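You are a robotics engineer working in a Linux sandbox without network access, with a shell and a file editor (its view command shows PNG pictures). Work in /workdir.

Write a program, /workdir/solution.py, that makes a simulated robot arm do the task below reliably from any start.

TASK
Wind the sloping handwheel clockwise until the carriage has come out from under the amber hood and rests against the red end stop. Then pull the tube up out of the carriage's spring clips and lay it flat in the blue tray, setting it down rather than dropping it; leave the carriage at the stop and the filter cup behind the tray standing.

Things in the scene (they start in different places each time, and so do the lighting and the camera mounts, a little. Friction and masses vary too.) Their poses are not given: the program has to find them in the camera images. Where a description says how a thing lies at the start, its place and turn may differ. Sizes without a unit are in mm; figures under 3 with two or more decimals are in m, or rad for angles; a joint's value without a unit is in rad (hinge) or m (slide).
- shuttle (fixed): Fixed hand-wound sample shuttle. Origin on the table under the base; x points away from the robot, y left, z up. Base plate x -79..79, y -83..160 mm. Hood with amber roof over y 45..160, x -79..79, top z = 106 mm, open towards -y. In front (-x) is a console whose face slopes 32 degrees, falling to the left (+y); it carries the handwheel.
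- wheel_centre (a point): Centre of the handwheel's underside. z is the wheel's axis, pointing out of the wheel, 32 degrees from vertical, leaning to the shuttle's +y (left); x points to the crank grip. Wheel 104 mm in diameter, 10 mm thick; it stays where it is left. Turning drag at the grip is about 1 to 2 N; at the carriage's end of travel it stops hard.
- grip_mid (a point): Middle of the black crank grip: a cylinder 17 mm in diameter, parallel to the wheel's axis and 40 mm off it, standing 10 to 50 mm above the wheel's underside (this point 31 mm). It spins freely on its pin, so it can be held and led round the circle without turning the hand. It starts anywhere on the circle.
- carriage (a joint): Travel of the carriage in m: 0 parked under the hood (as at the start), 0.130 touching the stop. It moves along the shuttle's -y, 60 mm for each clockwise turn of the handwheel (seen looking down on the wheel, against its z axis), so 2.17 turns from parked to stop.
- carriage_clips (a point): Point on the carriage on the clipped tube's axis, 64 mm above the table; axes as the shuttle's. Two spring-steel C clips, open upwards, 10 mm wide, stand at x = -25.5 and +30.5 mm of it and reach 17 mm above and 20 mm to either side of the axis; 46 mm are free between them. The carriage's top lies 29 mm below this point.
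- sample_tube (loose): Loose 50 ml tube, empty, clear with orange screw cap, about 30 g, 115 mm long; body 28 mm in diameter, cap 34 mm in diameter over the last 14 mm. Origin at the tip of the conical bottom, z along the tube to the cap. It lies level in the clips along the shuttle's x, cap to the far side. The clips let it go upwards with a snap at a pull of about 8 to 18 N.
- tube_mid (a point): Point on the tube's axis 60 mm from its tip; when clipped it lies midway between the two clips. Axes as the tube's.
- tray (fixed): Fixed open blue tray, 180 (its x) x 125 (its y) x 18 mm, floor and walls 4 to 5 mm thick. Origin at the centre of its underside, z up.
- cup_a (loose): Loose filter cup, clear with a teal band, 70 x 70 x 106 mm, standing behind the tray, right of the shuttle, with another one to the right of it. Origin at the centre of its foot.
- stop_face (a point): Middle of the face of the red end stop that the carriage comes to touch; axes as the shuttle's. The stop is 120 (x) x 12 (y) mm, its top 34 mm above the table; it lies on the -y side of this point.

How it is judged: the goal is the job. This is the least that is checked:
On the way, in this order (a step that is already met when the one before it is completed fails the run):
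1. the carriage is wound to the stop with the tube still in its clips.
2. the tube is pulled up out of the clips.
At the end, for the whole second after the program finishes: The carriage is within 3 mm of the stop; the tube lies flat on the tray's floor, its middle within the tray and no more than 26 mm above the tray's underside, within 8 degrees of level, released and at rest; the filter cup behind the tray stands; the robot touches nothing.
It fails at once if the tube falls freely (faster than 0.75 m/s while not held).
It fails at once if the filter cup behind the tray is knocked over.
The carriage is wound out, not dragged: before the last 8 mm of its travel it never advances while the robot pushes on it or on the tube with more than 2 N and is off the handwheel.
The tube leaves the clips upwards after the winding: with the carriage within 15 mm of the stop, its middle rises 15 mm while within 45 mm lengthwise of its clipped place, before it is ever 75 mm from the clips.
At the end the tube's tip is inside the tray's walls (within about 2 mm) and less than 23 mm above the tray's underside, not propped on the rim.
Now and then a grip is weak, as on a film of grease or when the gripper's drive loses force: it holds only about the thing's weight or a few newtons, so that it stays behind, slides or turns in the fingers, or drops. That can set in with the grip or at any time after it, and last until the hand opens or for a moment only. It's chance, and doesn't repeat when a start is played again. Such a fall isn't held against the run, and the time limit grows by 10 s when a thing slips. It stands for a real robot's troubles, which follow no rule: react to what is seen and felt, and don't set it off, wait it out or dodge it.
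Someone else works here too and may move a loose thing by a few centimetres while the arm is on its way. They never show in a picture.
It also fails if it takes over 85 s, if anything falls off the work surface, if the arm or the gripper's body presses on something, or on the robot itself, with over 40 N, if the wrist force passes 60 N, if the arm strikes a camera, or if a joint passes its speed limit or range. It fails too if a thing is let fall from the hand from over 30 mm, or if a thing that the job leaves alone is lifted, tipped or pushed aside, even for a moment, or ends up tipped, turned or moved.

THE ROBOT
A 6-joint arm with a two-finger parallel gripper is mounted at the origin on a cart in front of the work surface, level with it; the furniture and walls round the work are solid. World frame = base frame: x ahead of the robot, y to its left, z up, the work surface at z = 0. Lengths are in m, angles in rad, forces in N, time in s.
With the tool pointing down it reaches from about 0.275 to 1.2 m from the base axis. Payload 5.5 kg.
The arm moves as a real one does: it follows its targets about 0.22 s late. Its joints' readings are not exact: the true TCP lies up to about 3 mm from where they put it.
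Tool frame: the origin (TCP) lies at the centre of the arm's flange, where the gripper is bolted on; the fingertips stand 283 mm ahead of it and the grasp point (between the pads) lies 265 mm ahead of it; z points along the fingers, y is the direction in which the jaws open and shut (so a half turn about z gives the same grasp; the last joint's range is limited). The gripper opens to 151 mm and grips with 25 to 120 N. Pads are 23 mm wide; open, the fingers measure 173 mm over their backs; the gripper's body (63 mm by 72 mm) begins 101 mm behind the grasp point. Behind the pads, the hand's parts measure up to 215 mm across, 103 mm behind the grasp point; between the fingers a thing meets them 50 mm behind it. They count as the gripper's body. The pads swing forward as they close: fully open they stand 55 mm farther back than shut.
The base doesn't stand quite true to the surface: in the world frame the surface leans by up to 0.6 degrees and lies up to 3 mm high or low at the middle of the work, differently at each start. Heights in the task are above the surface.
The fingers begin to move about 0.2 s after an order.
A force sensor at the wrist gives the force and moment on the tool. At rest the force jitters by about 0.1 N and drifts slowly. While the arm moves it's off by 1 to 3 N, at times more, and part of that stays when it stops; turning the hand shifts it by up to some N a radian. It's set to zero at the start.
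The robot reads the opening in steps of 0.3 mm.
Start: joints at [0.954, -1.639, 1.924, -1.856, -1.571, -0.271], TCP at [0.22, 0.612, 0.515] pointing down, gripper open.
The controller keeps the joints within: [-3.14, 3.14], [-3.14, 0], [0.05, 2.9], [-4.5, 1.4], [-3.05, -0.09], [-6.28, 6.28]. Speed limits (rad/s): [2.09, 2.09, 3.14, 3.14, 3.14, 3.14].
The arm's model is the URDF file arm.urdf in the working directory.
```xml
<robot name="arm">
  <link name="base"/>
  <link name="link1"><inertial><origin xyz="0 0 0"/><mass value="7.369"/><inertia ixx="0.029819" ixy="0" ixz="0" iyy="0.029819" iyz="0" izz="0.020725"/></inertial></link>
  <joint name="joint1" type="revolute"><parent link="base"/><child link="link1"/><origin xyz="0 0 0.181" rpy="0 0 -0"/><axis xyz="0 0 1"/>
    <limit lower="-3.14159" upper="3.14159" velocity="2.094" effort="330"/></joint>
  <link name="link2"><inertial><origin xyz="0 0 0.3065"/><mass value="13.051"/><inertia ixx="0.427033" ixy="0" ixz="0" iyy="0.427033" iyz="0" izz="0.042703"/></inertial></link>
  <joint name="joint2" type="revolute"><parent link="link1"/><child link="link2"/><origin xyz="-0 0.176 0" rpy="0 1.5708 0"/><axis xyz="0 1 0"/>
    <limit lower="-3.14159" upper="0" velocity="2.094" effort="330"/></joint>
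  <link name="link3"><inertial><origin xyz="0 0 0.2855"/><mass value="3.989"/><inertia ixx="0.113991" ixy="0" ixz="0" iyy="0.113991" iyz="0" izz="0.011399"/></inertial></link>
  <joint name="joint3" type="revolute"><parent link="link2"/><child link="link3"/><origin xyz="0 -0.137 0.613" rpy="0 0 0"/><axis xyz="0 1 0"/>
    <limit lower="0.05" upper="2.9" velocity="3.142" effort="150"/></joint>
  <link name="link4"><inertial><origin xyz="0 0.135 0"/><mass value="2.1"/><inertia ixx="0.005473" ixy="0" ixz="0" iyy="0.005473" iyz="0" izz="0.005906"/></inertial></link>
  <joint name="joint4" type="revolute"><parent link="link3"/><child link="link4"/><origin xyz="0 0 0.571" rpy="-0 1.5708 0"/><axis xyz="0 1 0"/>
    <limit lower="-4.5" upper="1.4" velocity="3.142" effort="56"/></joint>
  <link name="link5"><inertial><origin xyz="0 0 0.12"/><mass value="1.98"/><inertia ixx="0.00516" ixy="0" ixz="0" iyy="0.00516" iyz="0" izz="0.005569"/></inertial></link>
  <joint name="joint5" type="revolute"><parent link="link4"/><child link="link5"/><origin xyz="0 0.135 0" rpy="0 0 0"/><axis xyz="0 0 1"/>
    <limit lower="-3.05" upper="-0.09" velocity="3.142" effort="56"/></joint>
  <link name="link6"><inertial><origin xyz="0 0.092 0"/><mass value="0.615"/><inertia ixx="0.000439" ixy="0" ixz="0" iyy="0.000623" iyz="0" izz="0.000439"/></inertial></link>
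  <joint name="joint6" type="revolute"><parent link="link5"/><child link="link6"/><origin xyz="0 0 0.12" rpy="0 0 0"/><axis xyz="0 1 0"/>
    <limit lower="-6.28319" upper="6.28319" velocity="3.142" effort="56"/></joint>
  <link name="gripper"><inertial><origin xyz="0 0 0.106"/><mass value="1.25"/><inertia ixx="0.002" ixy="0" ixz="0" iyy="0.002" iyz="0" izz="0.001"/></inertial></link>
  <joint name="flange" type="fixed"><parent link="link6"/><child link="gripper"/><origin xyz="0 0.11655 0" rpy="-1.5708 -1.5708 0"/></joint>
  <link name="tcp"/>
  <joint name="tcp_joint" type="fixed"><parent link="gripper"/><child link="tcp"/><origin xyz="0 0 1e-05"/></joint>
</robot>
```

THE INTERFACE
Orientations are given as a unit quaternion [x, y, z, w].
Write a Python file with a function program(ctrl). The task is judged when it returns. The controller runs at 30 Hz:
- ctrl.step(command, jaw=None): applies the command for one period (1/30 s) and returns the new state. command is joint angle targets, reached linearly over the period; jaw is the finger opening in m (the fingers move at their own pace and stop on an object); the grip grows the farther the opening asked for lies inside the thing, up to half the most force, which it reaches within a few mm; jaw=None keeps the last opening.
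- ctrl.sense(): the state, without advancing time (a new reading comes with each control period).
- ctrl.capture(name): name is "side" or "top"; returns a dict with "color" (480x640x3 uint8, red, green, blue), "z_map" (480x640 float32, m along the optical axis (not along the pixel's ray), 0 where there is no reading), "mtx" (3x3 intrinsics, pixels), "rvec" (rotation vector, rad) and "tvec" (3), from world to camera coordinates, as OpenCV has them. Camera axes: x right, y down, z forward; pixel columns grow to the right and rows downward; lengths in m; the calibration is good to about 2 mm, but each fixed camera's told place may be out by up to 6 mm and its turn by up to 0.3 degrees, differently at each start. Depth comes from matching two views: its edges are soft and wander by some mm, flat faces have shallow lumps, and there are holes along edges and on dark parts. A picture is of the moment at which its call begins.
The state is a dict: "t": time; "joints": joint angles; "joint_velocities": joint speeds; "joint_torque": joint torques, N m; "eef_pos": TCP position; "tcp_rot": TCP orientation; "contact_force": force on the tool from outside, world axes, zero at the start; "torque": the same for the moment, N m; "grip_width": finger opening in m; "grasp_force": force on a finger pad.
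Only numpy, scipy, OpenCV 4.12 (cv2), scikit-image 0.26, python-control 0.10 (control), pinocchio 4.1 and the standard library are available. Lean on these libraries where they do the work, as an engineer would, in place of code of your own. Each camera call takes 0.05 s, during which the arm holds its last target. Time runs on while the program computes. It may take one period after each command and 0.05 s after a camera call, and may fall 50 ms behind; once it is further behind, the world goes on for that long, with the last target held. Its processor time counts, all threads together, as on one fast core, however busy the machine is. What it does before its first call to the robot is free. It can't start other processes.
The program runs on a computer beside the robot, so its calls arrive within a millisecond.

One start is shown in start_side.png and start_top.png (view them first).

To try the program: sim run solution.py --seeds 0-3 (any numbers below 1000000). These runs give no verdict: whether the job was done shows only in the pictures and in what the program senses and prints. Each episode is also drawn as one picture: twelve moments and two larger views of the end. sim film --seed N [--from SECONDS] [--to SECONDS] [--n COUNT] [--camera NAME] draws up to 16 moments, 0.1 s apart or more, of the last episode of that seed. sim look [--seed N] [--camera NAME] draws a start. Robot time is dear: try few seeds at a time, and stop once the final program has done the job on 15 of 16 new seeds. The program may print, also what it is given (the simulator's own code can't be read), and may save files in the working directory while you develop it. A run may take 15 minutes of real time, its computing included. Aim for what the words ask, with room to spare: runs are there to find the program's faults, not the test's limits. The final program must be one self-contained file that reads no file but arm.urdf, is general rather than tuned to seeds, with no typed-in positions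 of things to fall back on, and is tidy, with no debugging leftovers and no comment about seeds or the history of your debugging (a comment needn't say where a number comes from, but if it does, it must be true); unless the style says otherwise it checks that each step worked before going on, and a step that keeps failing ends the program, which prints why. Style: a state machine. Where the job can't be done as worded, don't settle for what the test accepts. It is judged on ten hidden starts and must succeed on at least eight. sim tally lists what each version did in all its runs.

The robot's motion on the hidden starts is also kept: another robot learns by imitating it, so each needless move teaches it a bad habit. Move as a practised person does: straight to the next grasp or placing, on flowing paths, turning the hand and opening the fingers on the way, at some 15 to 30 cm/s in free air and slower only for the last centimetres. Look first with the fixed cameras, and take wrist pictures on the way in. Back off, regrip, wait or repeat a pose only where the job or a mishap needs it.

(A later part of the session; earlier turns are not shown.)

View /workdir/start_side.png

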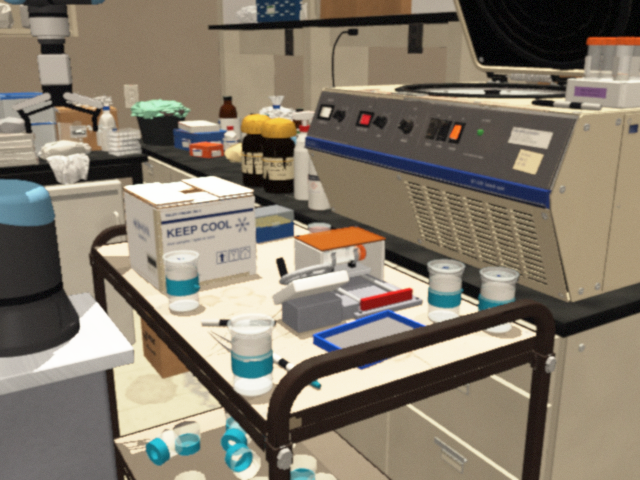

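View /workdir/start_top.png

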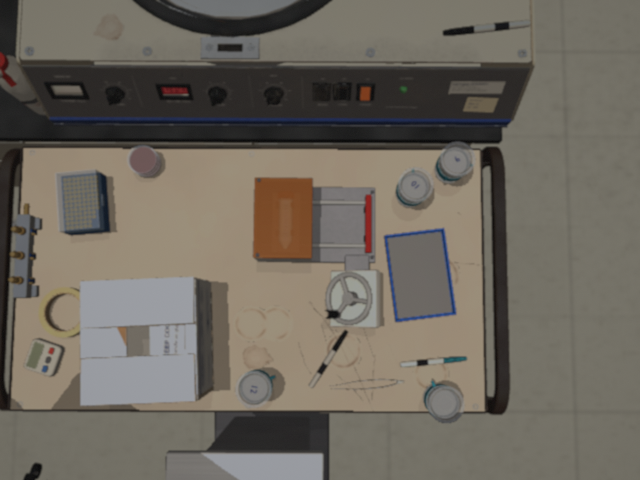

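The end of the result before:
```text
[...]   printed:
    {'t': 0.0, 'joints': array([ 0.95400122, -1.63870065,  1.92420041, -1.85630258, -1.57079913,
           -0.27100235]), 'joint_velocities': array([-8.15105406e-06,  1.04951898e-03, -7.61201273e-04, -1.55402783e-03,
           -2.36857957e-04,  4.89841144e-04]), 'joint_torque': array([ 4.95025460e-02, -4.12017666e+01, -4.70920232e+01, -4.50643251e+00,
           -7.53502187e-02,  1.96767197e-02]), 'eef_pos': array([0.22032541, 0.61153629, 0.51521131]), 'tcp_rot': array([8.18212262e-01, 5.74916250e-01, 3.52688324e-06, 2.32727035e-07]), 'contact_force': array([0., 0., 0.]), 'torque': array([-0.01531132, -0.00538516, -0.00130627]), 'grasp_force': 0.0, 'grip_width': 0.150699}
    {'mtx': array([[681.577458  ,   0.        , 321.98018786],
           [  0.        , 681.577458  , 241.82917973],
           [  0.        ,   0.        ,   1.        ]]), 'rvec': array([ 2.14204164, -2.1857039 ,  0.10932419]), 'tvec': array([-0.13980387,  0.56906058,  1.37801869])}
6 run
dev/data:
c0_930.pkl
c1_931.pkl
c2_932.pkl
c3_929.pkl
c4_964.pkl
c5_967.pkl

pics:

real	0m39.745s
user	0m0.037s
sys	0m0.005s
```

```bash
cd /workdir; cat > dev/v.py <<'E'
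import numpy as np, pickle, glob, cv2
fs=sorted(glob.glob('dev/data/c*.pkl'))
T=[];S=[]
for f in fs:
    d=pickle.load(open(f,'rb'))
    T.append(cv2.resize(d['top'][0]['color'][130:430,200:520],None,fx=2,fy=2,interpolation=cv2.INTER_CUBIC))
    S.append(cv2.resize(d['side'][0]['color'][190:400,220:540],None,fx=2,fy=2,interpolation=cv2.INTER_CUBIC))
    for n in('top','side'):
        c=d[n][0];R=cv2.Rodrigues(c['rvec'])[0];print(n,-R.T@c['tvec'],c['mtx'][0,0])
for nm,L in(('T',T),('S',S)):
    cv2.imwrite(f'dev/{nm}.png',np.vstack([np.hstack(L[:3]),np.hstack(L[3:6])])[...,::-1])
E
python3 dev/v.py; python3 -c "import matplotlib"
```

View /workdir/dev/T.png

View /workdir/dev/S.png

```text
top [ 0.42318523 -0.16120541  1.43197488] 681.5774580045685
side [-0.12849115 -1.20375988  0.50320254] 670.1725806503126
top [ 0.42680003 -0.15579852  1.42414935] 681.5774580045685
side [-0.15562902 -1.20414077  0.496538  ] 670.1725806503126
top [ 0.45106214 -0.14297327  1.40478195] 681.5774580045685
side [-0.12836551 -1.19490064  0.52337177] 670.1725806503126
top [ 0.43990186 -0.14090642  1.41123176] 681.5774580045685
side [-0.15017537 -1.2029262   0.49097171] 670.1725806503126
top [ 0.44985942 -0.14306216  1.40421129] 681.5774580045685
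side [-0.14058273 -1.19299236  0.52672159] 670.1725806503126
top [ 0.41630978 -0.15764037  1.42973643] 681.5774580045685
side [-0.12163037 -1.20965817  0.49327062] 670.1725806503126
```

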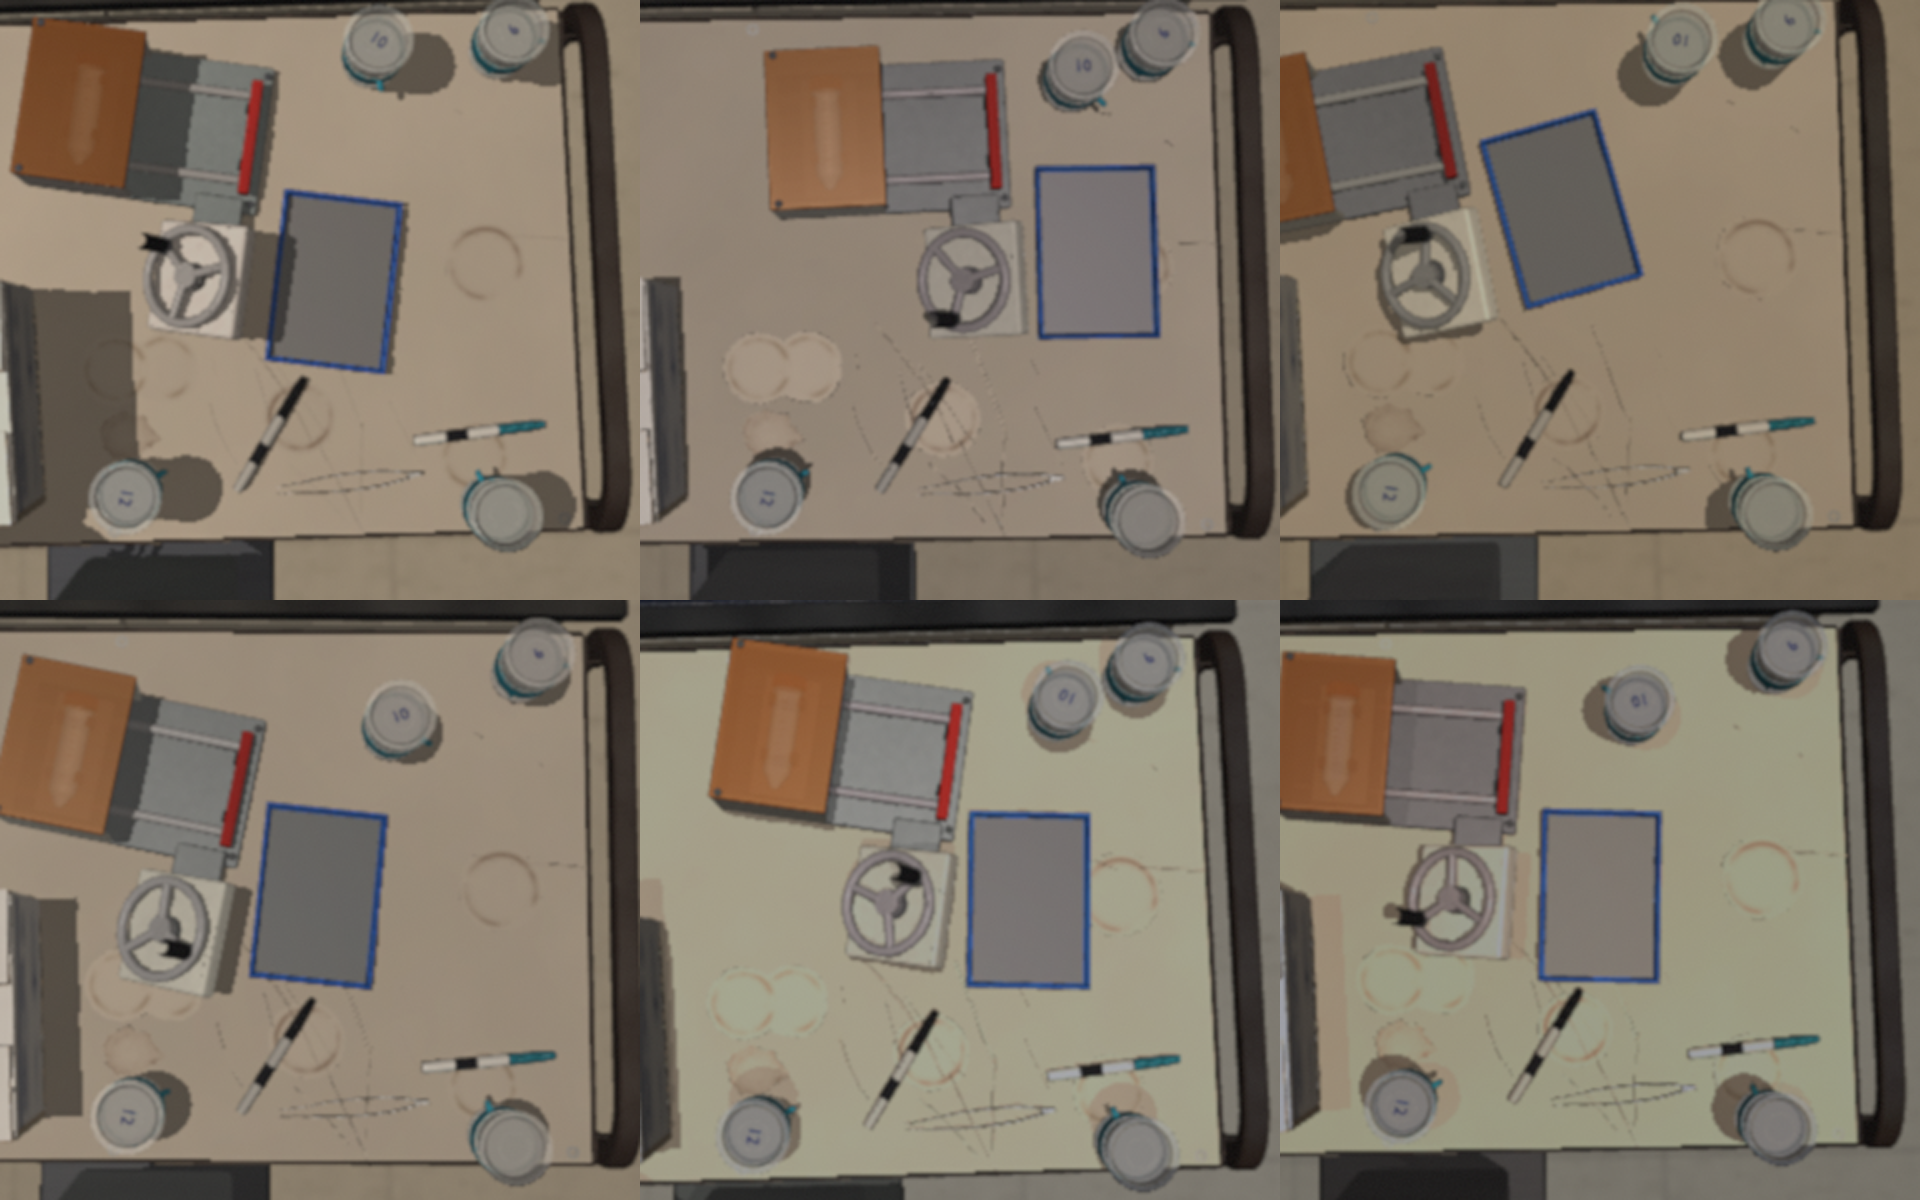

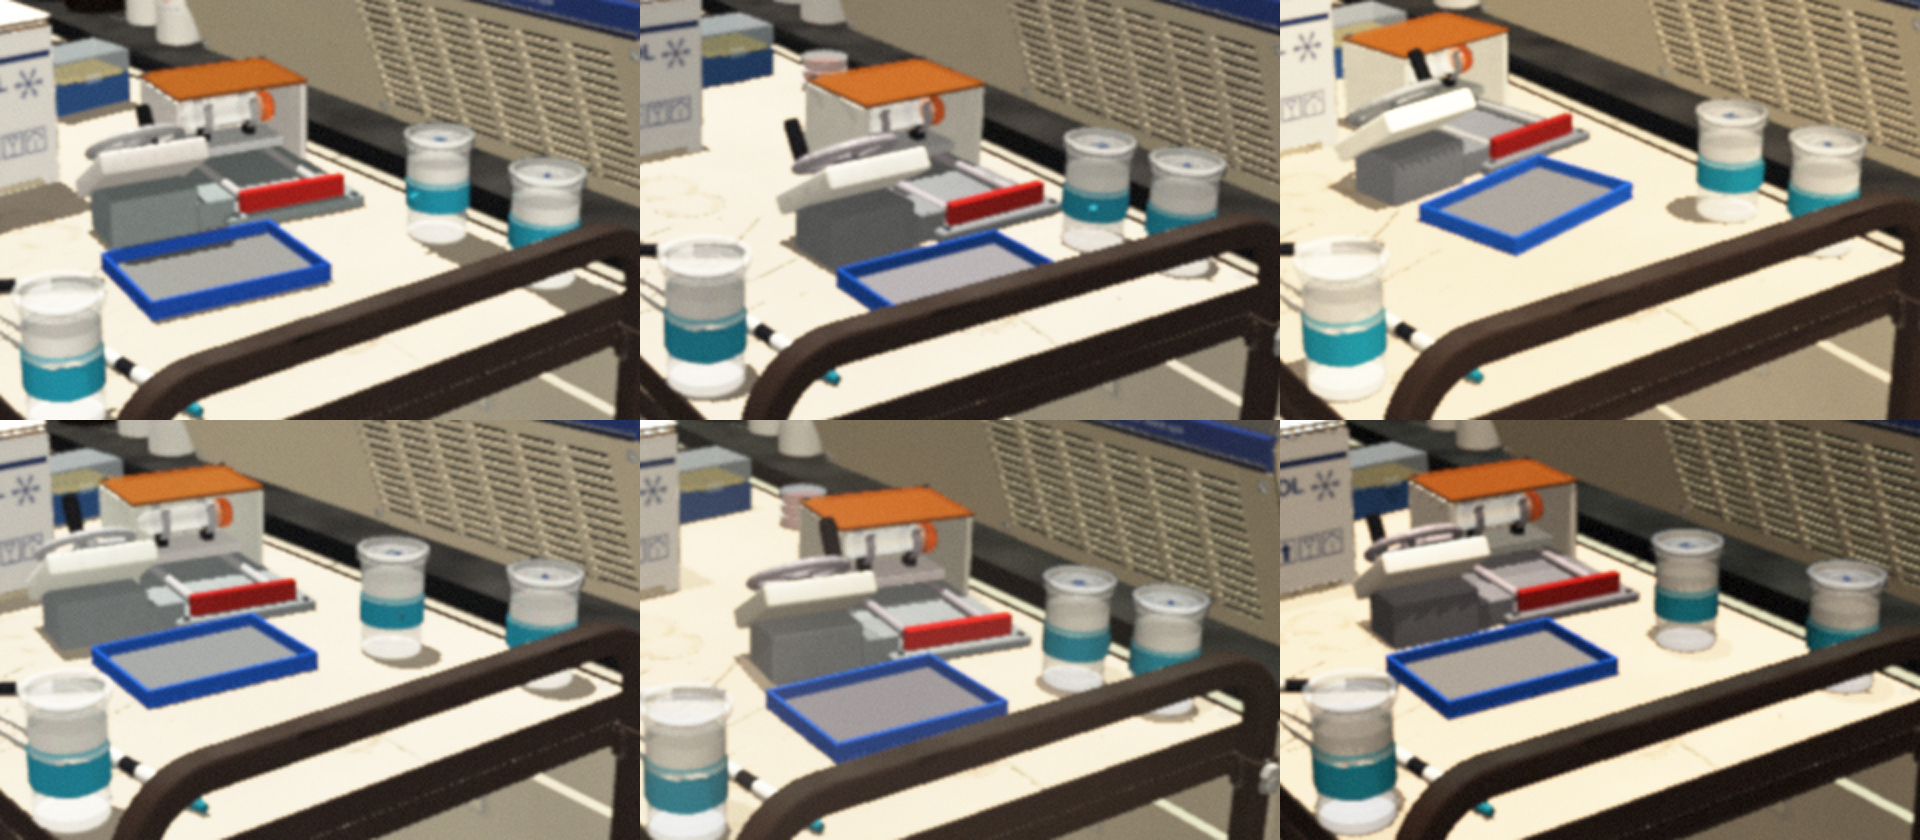

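```bash
cd /workdir; cat > dev/v2.py <<'E'
import numpy as np, pickle, glob, cv2
import matplotlib; matplotlib.use('Agg'); import matplotlib.pyplot as plt
fs=sorted(glob.glob('dev/data/c*.pkl'))
def cloud(c):
    R=cv2.Rodrigues(c['rvec'])[0];K=c['mtx'];v,u=np.mgrid[:480,:640];z=c['z_map']
    P=np.dstack([(u-K[0,2])/K[0,0]*z,(v-K[1,2])/K[1,1]*z,z]);W=(P-c['tvec'])@R;W[z==0]=np.nan;return W
fig,a=plt.subplots(2,3,figsize=(21,13))
for i,f in enumerate(fs[:2]):
    d=pickle.load(open(f,'rb'))
    W=cloud(d['top'][0]);a[i,0].imshow(W[130:360,190:480,2],vmin=-.01,vmax=.14,cmap='turbo')
    im=a[i,1].imshow(W[130:430,0:520,2],vmin=-.015,vmax=.015,cmap='turbo')
    print(np.nanstd((W-cloud(d['top'][1]))[200:300,450:470,2]),np.nanstd(W[200:300,450:470,2]))
    W=cloud(d['side'][0]);a[i,2].imshow(W[190:400,220:540,2],vmin=-.01,vmax=.14,cmap='turbo')
plt.tight_layout();plt.savefig('dev/o.png',dpi=90)
E
python3 dev/v2.py
```

View /workdir/dev/o.png

```text
0.004547054143643631 0.0036231220729363587
0.004598345922136675 0.005059704529329769
```

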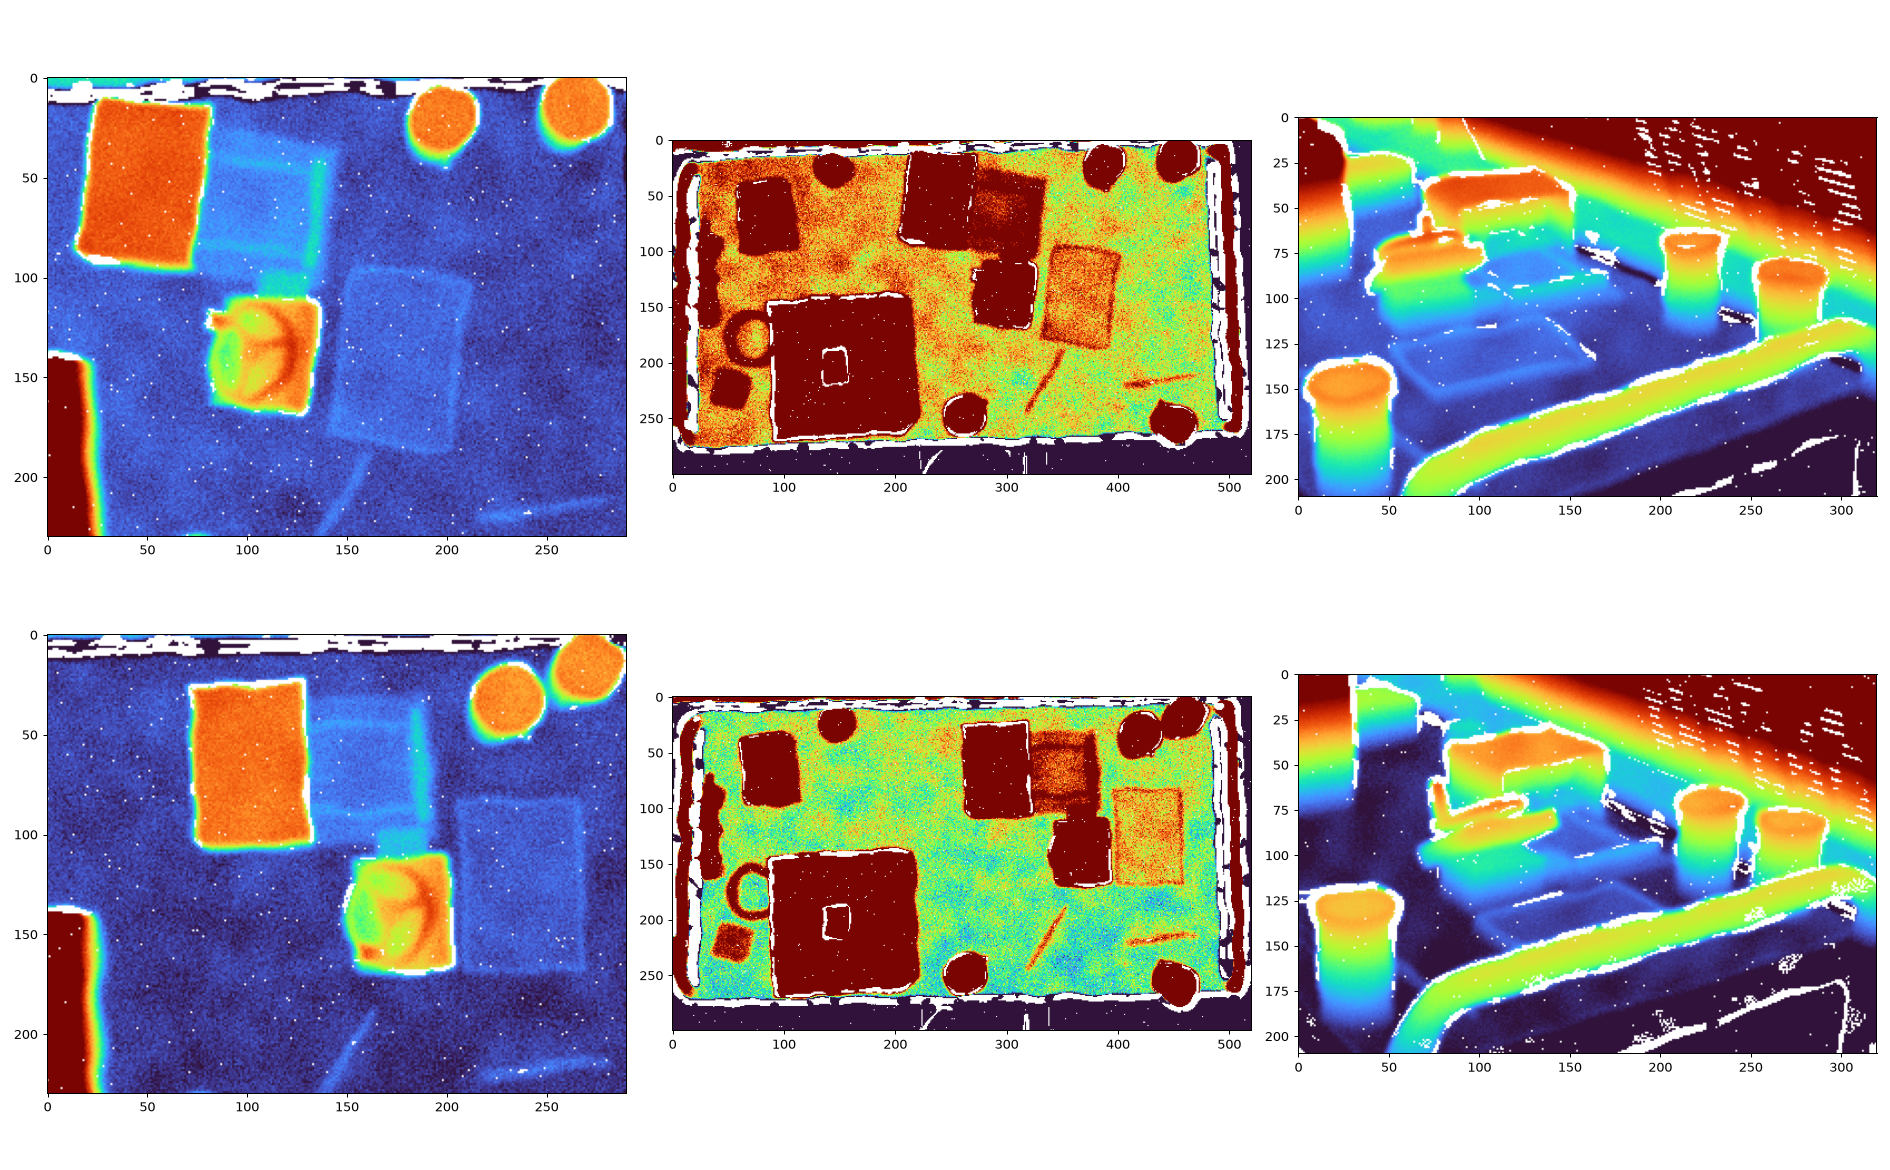

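```bash
cd /workdir; cat > dev/v3.py <<'E'
import numpy as np, pickle, glob, cv2
import matplotlib; matplotlib.use('Agg'); import matplotlib.pyplot as plt
fs=sorted(glob.glob('dev/data/c*.pkl'))
fig,a=plt.subplots(4,3,figsize=(21,20))
for i,f in enumerate(fs):
    d=pickle.load(open(f,'rb'))
    for j,n in enumerate(('top','side')):
        c=d[n][0]['color'];h=cv2.cvtColor(c,cv2.COLOR_RGB2HSV)
        if i in(0,1,4):
            k=(0,1,4).index(i)
            sl=np.s_[130:340,190:440] if n=='top' else np.s_[200:370,240:480]
            a[2*j,k].imshow(h[sl][...,1],cmap='turbo',vmin=0,vmax=255)
            a[2*j+1,k].imshow((h[sl][...,0].astype(int)+20)%180-20,cmap='turbo',vmin=-10,vmax=25)
plt.tight_layout();plt.savefig('dev/o.png',dpi=80)
d=pickle.load(open(fs[0],'rb'))
L=[]
for f in fs[:4]:
  d=pickle.load(open(f,'rb'));L.append(cv2.resize(d['top'][0]['color'][220:320,260:400],None,fx=6,fy=6,interpolation=cv2.INTER_NEAREST))
cv2.imwrite('dev/T.png',np.vstack([np.hstack(L[:2]),np.hstack(L[2:])])[...,::-1])
E
python3 dev/v3.py
```

View /workdir/dev/o.png

View /workdir/dev/T.png

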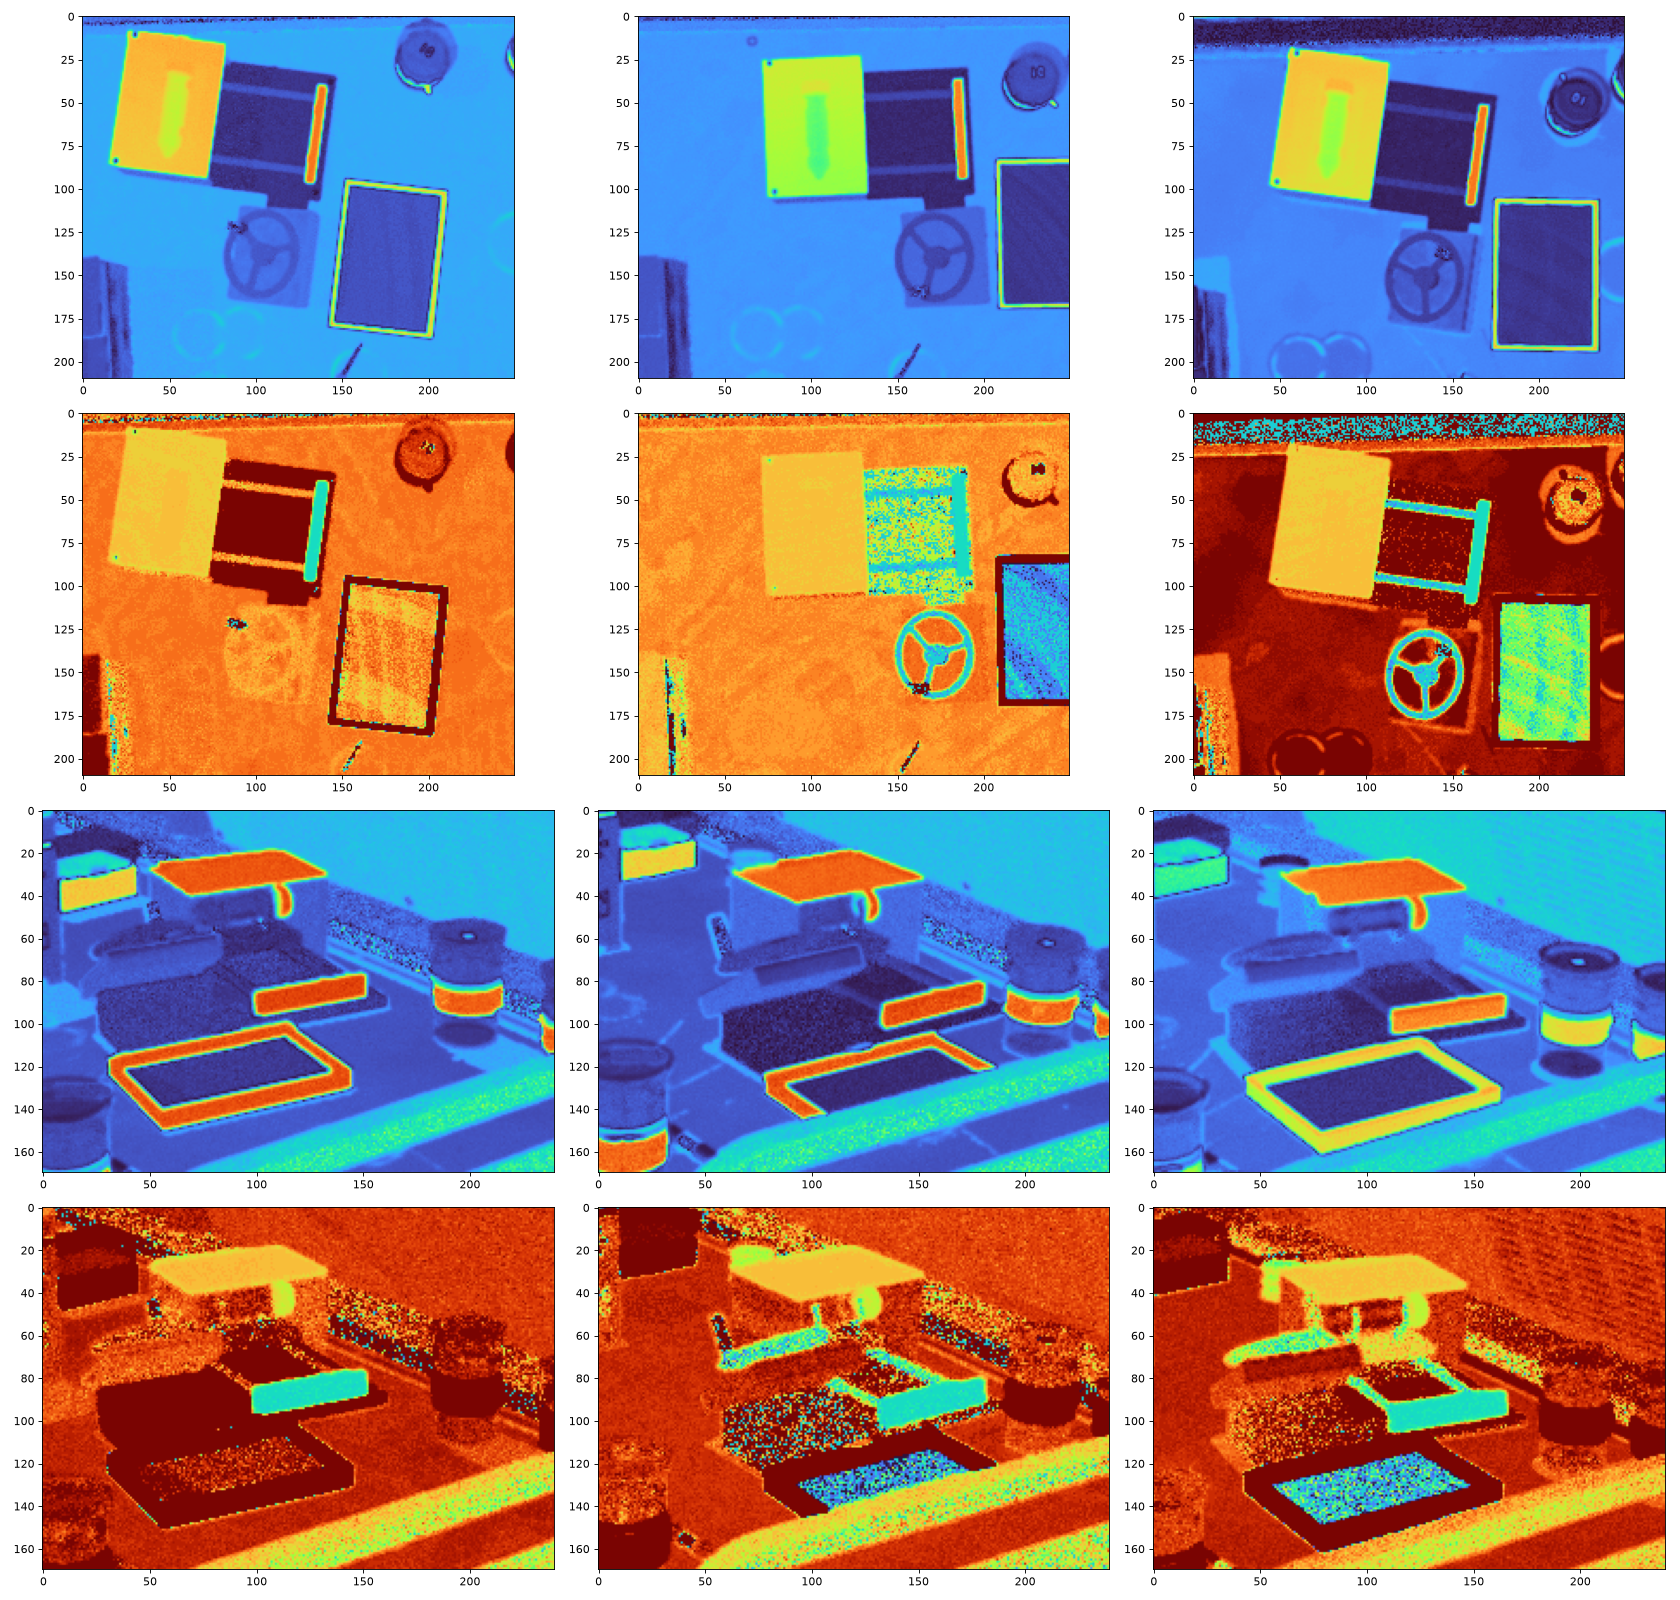

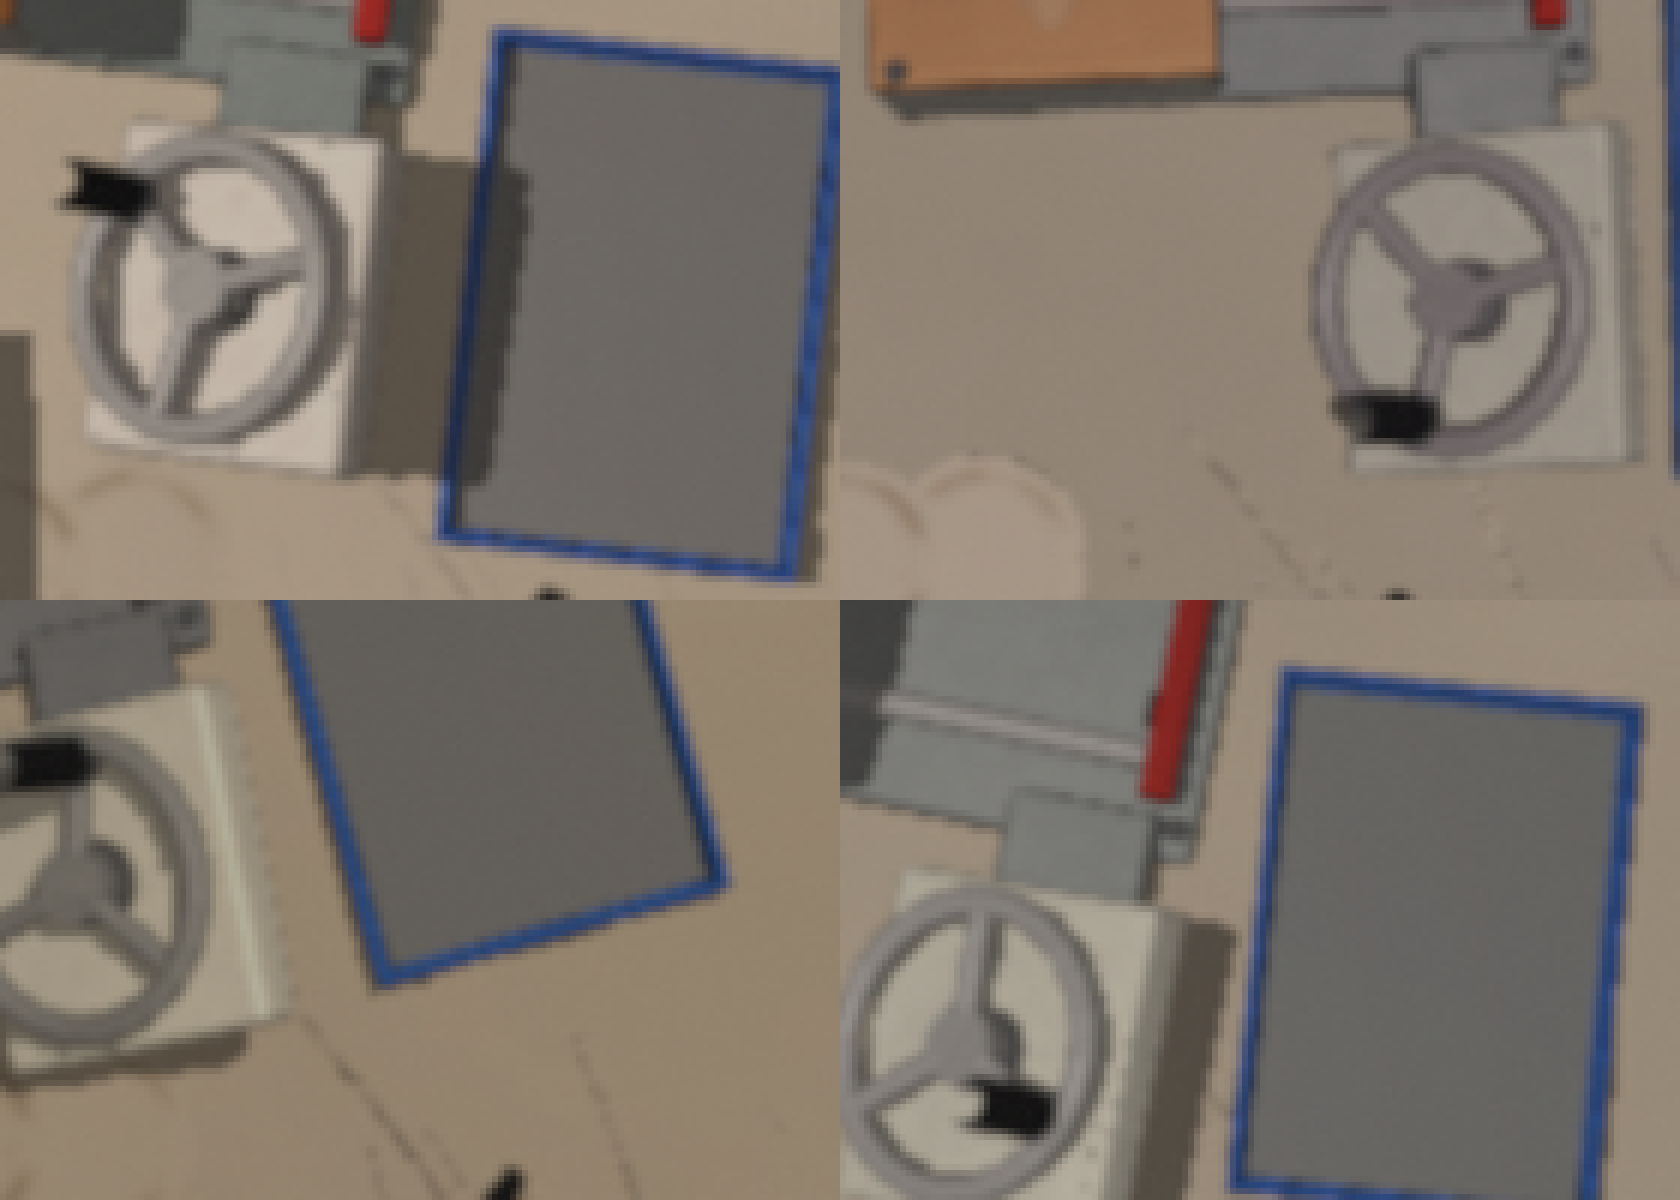

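```bash
cd /workdir; cat > dev/per.py <<'E'
import itertools
import cv2, numpy as np
from scipy import ndimage
from scipy.optimize import least_squares
from scipy.spatial.transform import Rotation
from skimage.measure import find_contours
UP=np.array([0,0,1.])
def rot_z(a): return Rotation.from_rotvec(a*UP).as_matrix()
def box(x,y,z): return np.array(list(itertools.product(x,y,z)))
class View:
    def __init__(s,shot,level=None):
        s.color=shot['color'];s.K=shot['mtx']
        s.hsv=cv2.cvtColor(s.color,cv2.COLOR_RGB2HSV)
        s.R=cv2.Rodrigues(shot['rvec'])[0];s.eye=-s.R.T@shot['tvec']
        s.z=shot['z_map']
    def rays(s,uv):
        uv=np.asarray(uv,float)
        d=np.concatenate([(uv-s.K[:2,2])/s.K[0,0],np.ones(uv.shape[:-1]+(1,))],-1)
        return d@s.R
    def points(s,mask):
        v,u=np.nonzero(mask&(s.z>0))
        return s.eye+s.rays(np.c_[u,v])*s.z[v,u,None]
    def at_height(s,uv,h):
        d=s.rays(uv);return s.eye+d*((h-s.eye[2])/d[...,2:])
    def project(s,P):
        c=(P-s.eye)@s.R.T;return c[...,:2]/c[...,2:]*s.K[0,0]+s.K[:2,2]
    def mask(s,lo,hi,sat):
        h=s.hsv[...,0].astype(int);return ((h-lo)%180<=(hi-lo)%180)&(s.hsv[...,1]>=sat)&(s.hsv[...,2]>30)
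    def level(s,c):
        m=np.zeros(s.z.shape,bool);m[::2,::2]=1
        P=s.points(m);P=P[(np.hypot(*(P[:,:2]-c[:2]).T)<.35)&(abs(P[:,2])<.025)]
        A=np.c_[P[:,:2]-c[:2],np.ones(len(P))];k=np.array([0,0,np.median(P[:,2])])
        for tol in(.008,.006,.005,.005,.005):
            ok=abs(A@k-P[:,2])<tol;k=np.linalg.lstsq(A[ok],P[ok,2],rcond=None)[0]
        Q=Rotation.align_vectors([UP],[[-k[0],-k[1],1]])[0].as_matrix()
        s.eye=Q@(s.eye-[c[0],c[1],k[2]])+[c[0],c[1],0];s.R=s.R@Q.T
        return k
def blobs(v,mask,minpx):
    n,lab,st,_=cv2.connectedComponentsWithStats(mask.astype(np.uint8))
    return [lab==i for i in np.argsort(-st[:,4]) if i and st[i,4]>=minpx]
def outline(v,m,chroma):
    vv,uu=np.nonzero(m);v0,u0=vv.min()-5,uu.min()-5;sl=np.s_[v0:vv.max()+6,u0:uu.max()+6]
    m=m[sl];f=v.color[sl].astype(float)@chroma;full=ndimage.binary_fill_holes(m)
    near=ndimage.binary_dilation(full,iterations=2)
    hi=ndimage.maximum_filter(np.where(m,f,-999),5);lo=np.median(f[ndimage.binary_dilation(near,iterations=2)&~near])
    g=np.where(near,f-(np.maximum(hi,lo+20)+lo)/2,-20);g[ndimage.binary_erosion(full,iterations=2)]=20
    c=max(find_contours(g,0),key=len);return c[:,::-1]+[u0,v0]
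def hull_dist(v,C,uv):
    p=v.project(C);p=p[cv2.convexHull(p.astype(np.float32),returnPoints=False)[:,0]]
    e=np.roll(p,-1,0)-p;n=np.c_[e[:,1],-e[:,0]];n/=np.linalg.norm(n,axis=1)[:,None]
    return (uv@n.T-(n*p).sum(1)).max(1)
def place(p,C): return C@rot_z(p[2]).T+[p[0],p[1],0]
ROOF=box((-.079,.079),(.045,.16),(.103,.106))
def STOP(y): return box((-.06,.06),(y-.012,y),(.010,.034))
E
cat > dev/v4.py <<'E'
import sys;sys.path.insert(0,'dev')
from per import *
import pickle,glob
import matplotlib; matplotlib.use('Agg'); import matplotlib.pyplot as plt
np.set_printoptions(precision=1,suppress=True)
fs=sorted(glob.glob('dev/data/c*.pkl'))
fig,a=plt.subplots(3,6,figsize=(24,16));acc=[]
for i,f in enumerate(fs):
    d=pickle.load(open(f,'rb'));out={}
    for n in('top','side'):
        v=View(d[n][0])
        def pick(mask,h,minpx):
            for b in blobs(v,mask,minpx):
                P=v.points(b)
                if len(P)>20 and abs(np.median(P[:,2])-h)<.025: return b,np.median(P,0)
        roof,c=pick(v.mask(7,17,105),.106,400);stop,c2=pick(v.mask(172,5,130),.025,100)
        if n=='top': cc=c2
        k=v.level(cc)
        o1=outline(v,roof,np.array([1,-1.,0]));o2=outline(v,stop,np.array([1,-1.,0]))
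        e=c-c2;yaw=np.arctan2(e[1],e[0])-np.pi/2;p0=np.r_[c[:2]-rot_z(yaw)[:2,1]*.1025,yaw,-.065]
        r=least_squares(lambda p:np.r_[hull_dist(v,place(p,ROOF),o1),hull_dist(v,place(p,STOP(p[3])),o2)],p0,loss='cauchy',f_scale=.5)
        p=r.x;print(i,n,'plane',k*1e3,'pose',p[:2]*1e3,round(np.degrees(p[2]),2),'stop',round(p[3]*1e3,1),'res',np.median(r.fun[:len(o1)]).round(2),np.median(r.fun[len(o1):]).round(2),np.median(abs(r.fun)).round(2),'roofz',np.median(v.points(ndimage.binary_erosion(roof,iterations=3))[:,2]).round(4))
        out[n]=p
        if n=='top':
            P=(v.points(np.ones((480,640),bool))-[p[0],p[1],0])@rot_z(p[2]);m=(abs(P[:,0]+.15)<.07)&(abs(P[:,1]+.04)<.09)
            a[0,i].plot(P[m,1],P[m,2],'.',ms=1);a[0,i].set_aspect(1);a[0,i].grid()
            X,Y=np.meshgrid(np.arange(.1,-.25,-.0005),np.arange(.18,-.12,-.0005),indexing='ij')
            for j,Z in enumerate((.07+0*X,.096-(Y+.03)*np.tan(np.radians(32)))):
                uv=v.project(place(p,np.dstack([X,Y,Z]))).astype(np.float32)
                a[1+j,i].imshow(cv2.remap(v.color,uv[...,0],uv[...,1],cv2.INTER_CUBIC),extent=(180,-120,-250,100));a[1+j,i].grid(alpha=.3)
    print('   diff',(out['side']-out['top'])[:2]*1e3)
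plt.tight_layout();plt.savefig('dev/o.png',dpi=80)
E
python3 dev/v4.py
```

View /workdir/dev/o.png

```text
0 top plane [2.  8.4 3.9] pose [662.6 -87.7] -9.41 stop -62.8 res -0.36 -0.29 0.33 roofz 0.1052
0 side plane [ 3.2 14.1  2.8] pose [660.3 -82.7] -8.8 stop -57.7 res -0.17 -0.65 0.24 roofz 0.1055
   diff [-2.3  5. ]
1 top plane [12.1 -4.   1.3] pose [ 650.4 -193.7] 2.68 stop -63.4 res -0.57 -0.72 0.6 roofz 0.1053
1 side plane [10.7  1.2 -5.2] pose [ 647.8 -191.8] 1.18 stop -61.7 res -0.3 -1.61 0.4 roofz 0.1036
   diff [-2.6  1.9]
2 top plane [-9.2  3.3 -6.1] pose [638.6   0.1] 10.25 stop -63.7 res -0.58 -0.33 0.34 roofz 0.1052
2 side plane [-1.   7.7 -1.1] pose [643.9 -28.5] 12.27 stop -50.7 res -0.31 -0.81 0.71 roofz 0.1008
   diff [  5.2 -28.6]
3 top plane [-2.1  5.1 -0.4] pose [626.7 -59.3] -11.43 stop -62.5 res -0.32 -0.34 0.32 roofz 0.1053
3 side plane [-7.2  6.  -2. ] pose [622.6 -56.9] -10.58 stop -64.4 res -0.06 -0.72 0.18 roofz 0.1072
   diff [-4.1  2.3]
4 top plane [-9.9  0.  -3.3] pose [ 655.1 -158.1] -9.97 stop -62.5 res -0.36 -0.44 0.4 roofz 0.1059
4 side plane [-9.2  1.3  3.5] pose [ 653.7 -170.8] -8.61 stop -60.3 res -0.25 -1.19 0.41 roofz 0.1024
   diff [ -1.4 -12.7]
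5 top plane [-0.8  7.7 -6.7] pose [644.2 -63.8] -5.15 stop -62.7 res -0.32 -0.34 0.33 roofz 0.1052
5 side plane [-1.8 11.7  3.3] pose [643.  -63.2] -4.17 stop -55.7 res -0.22 -1.18 0.29 roofz 0.1045
   diff [-1.2  0.5]
```

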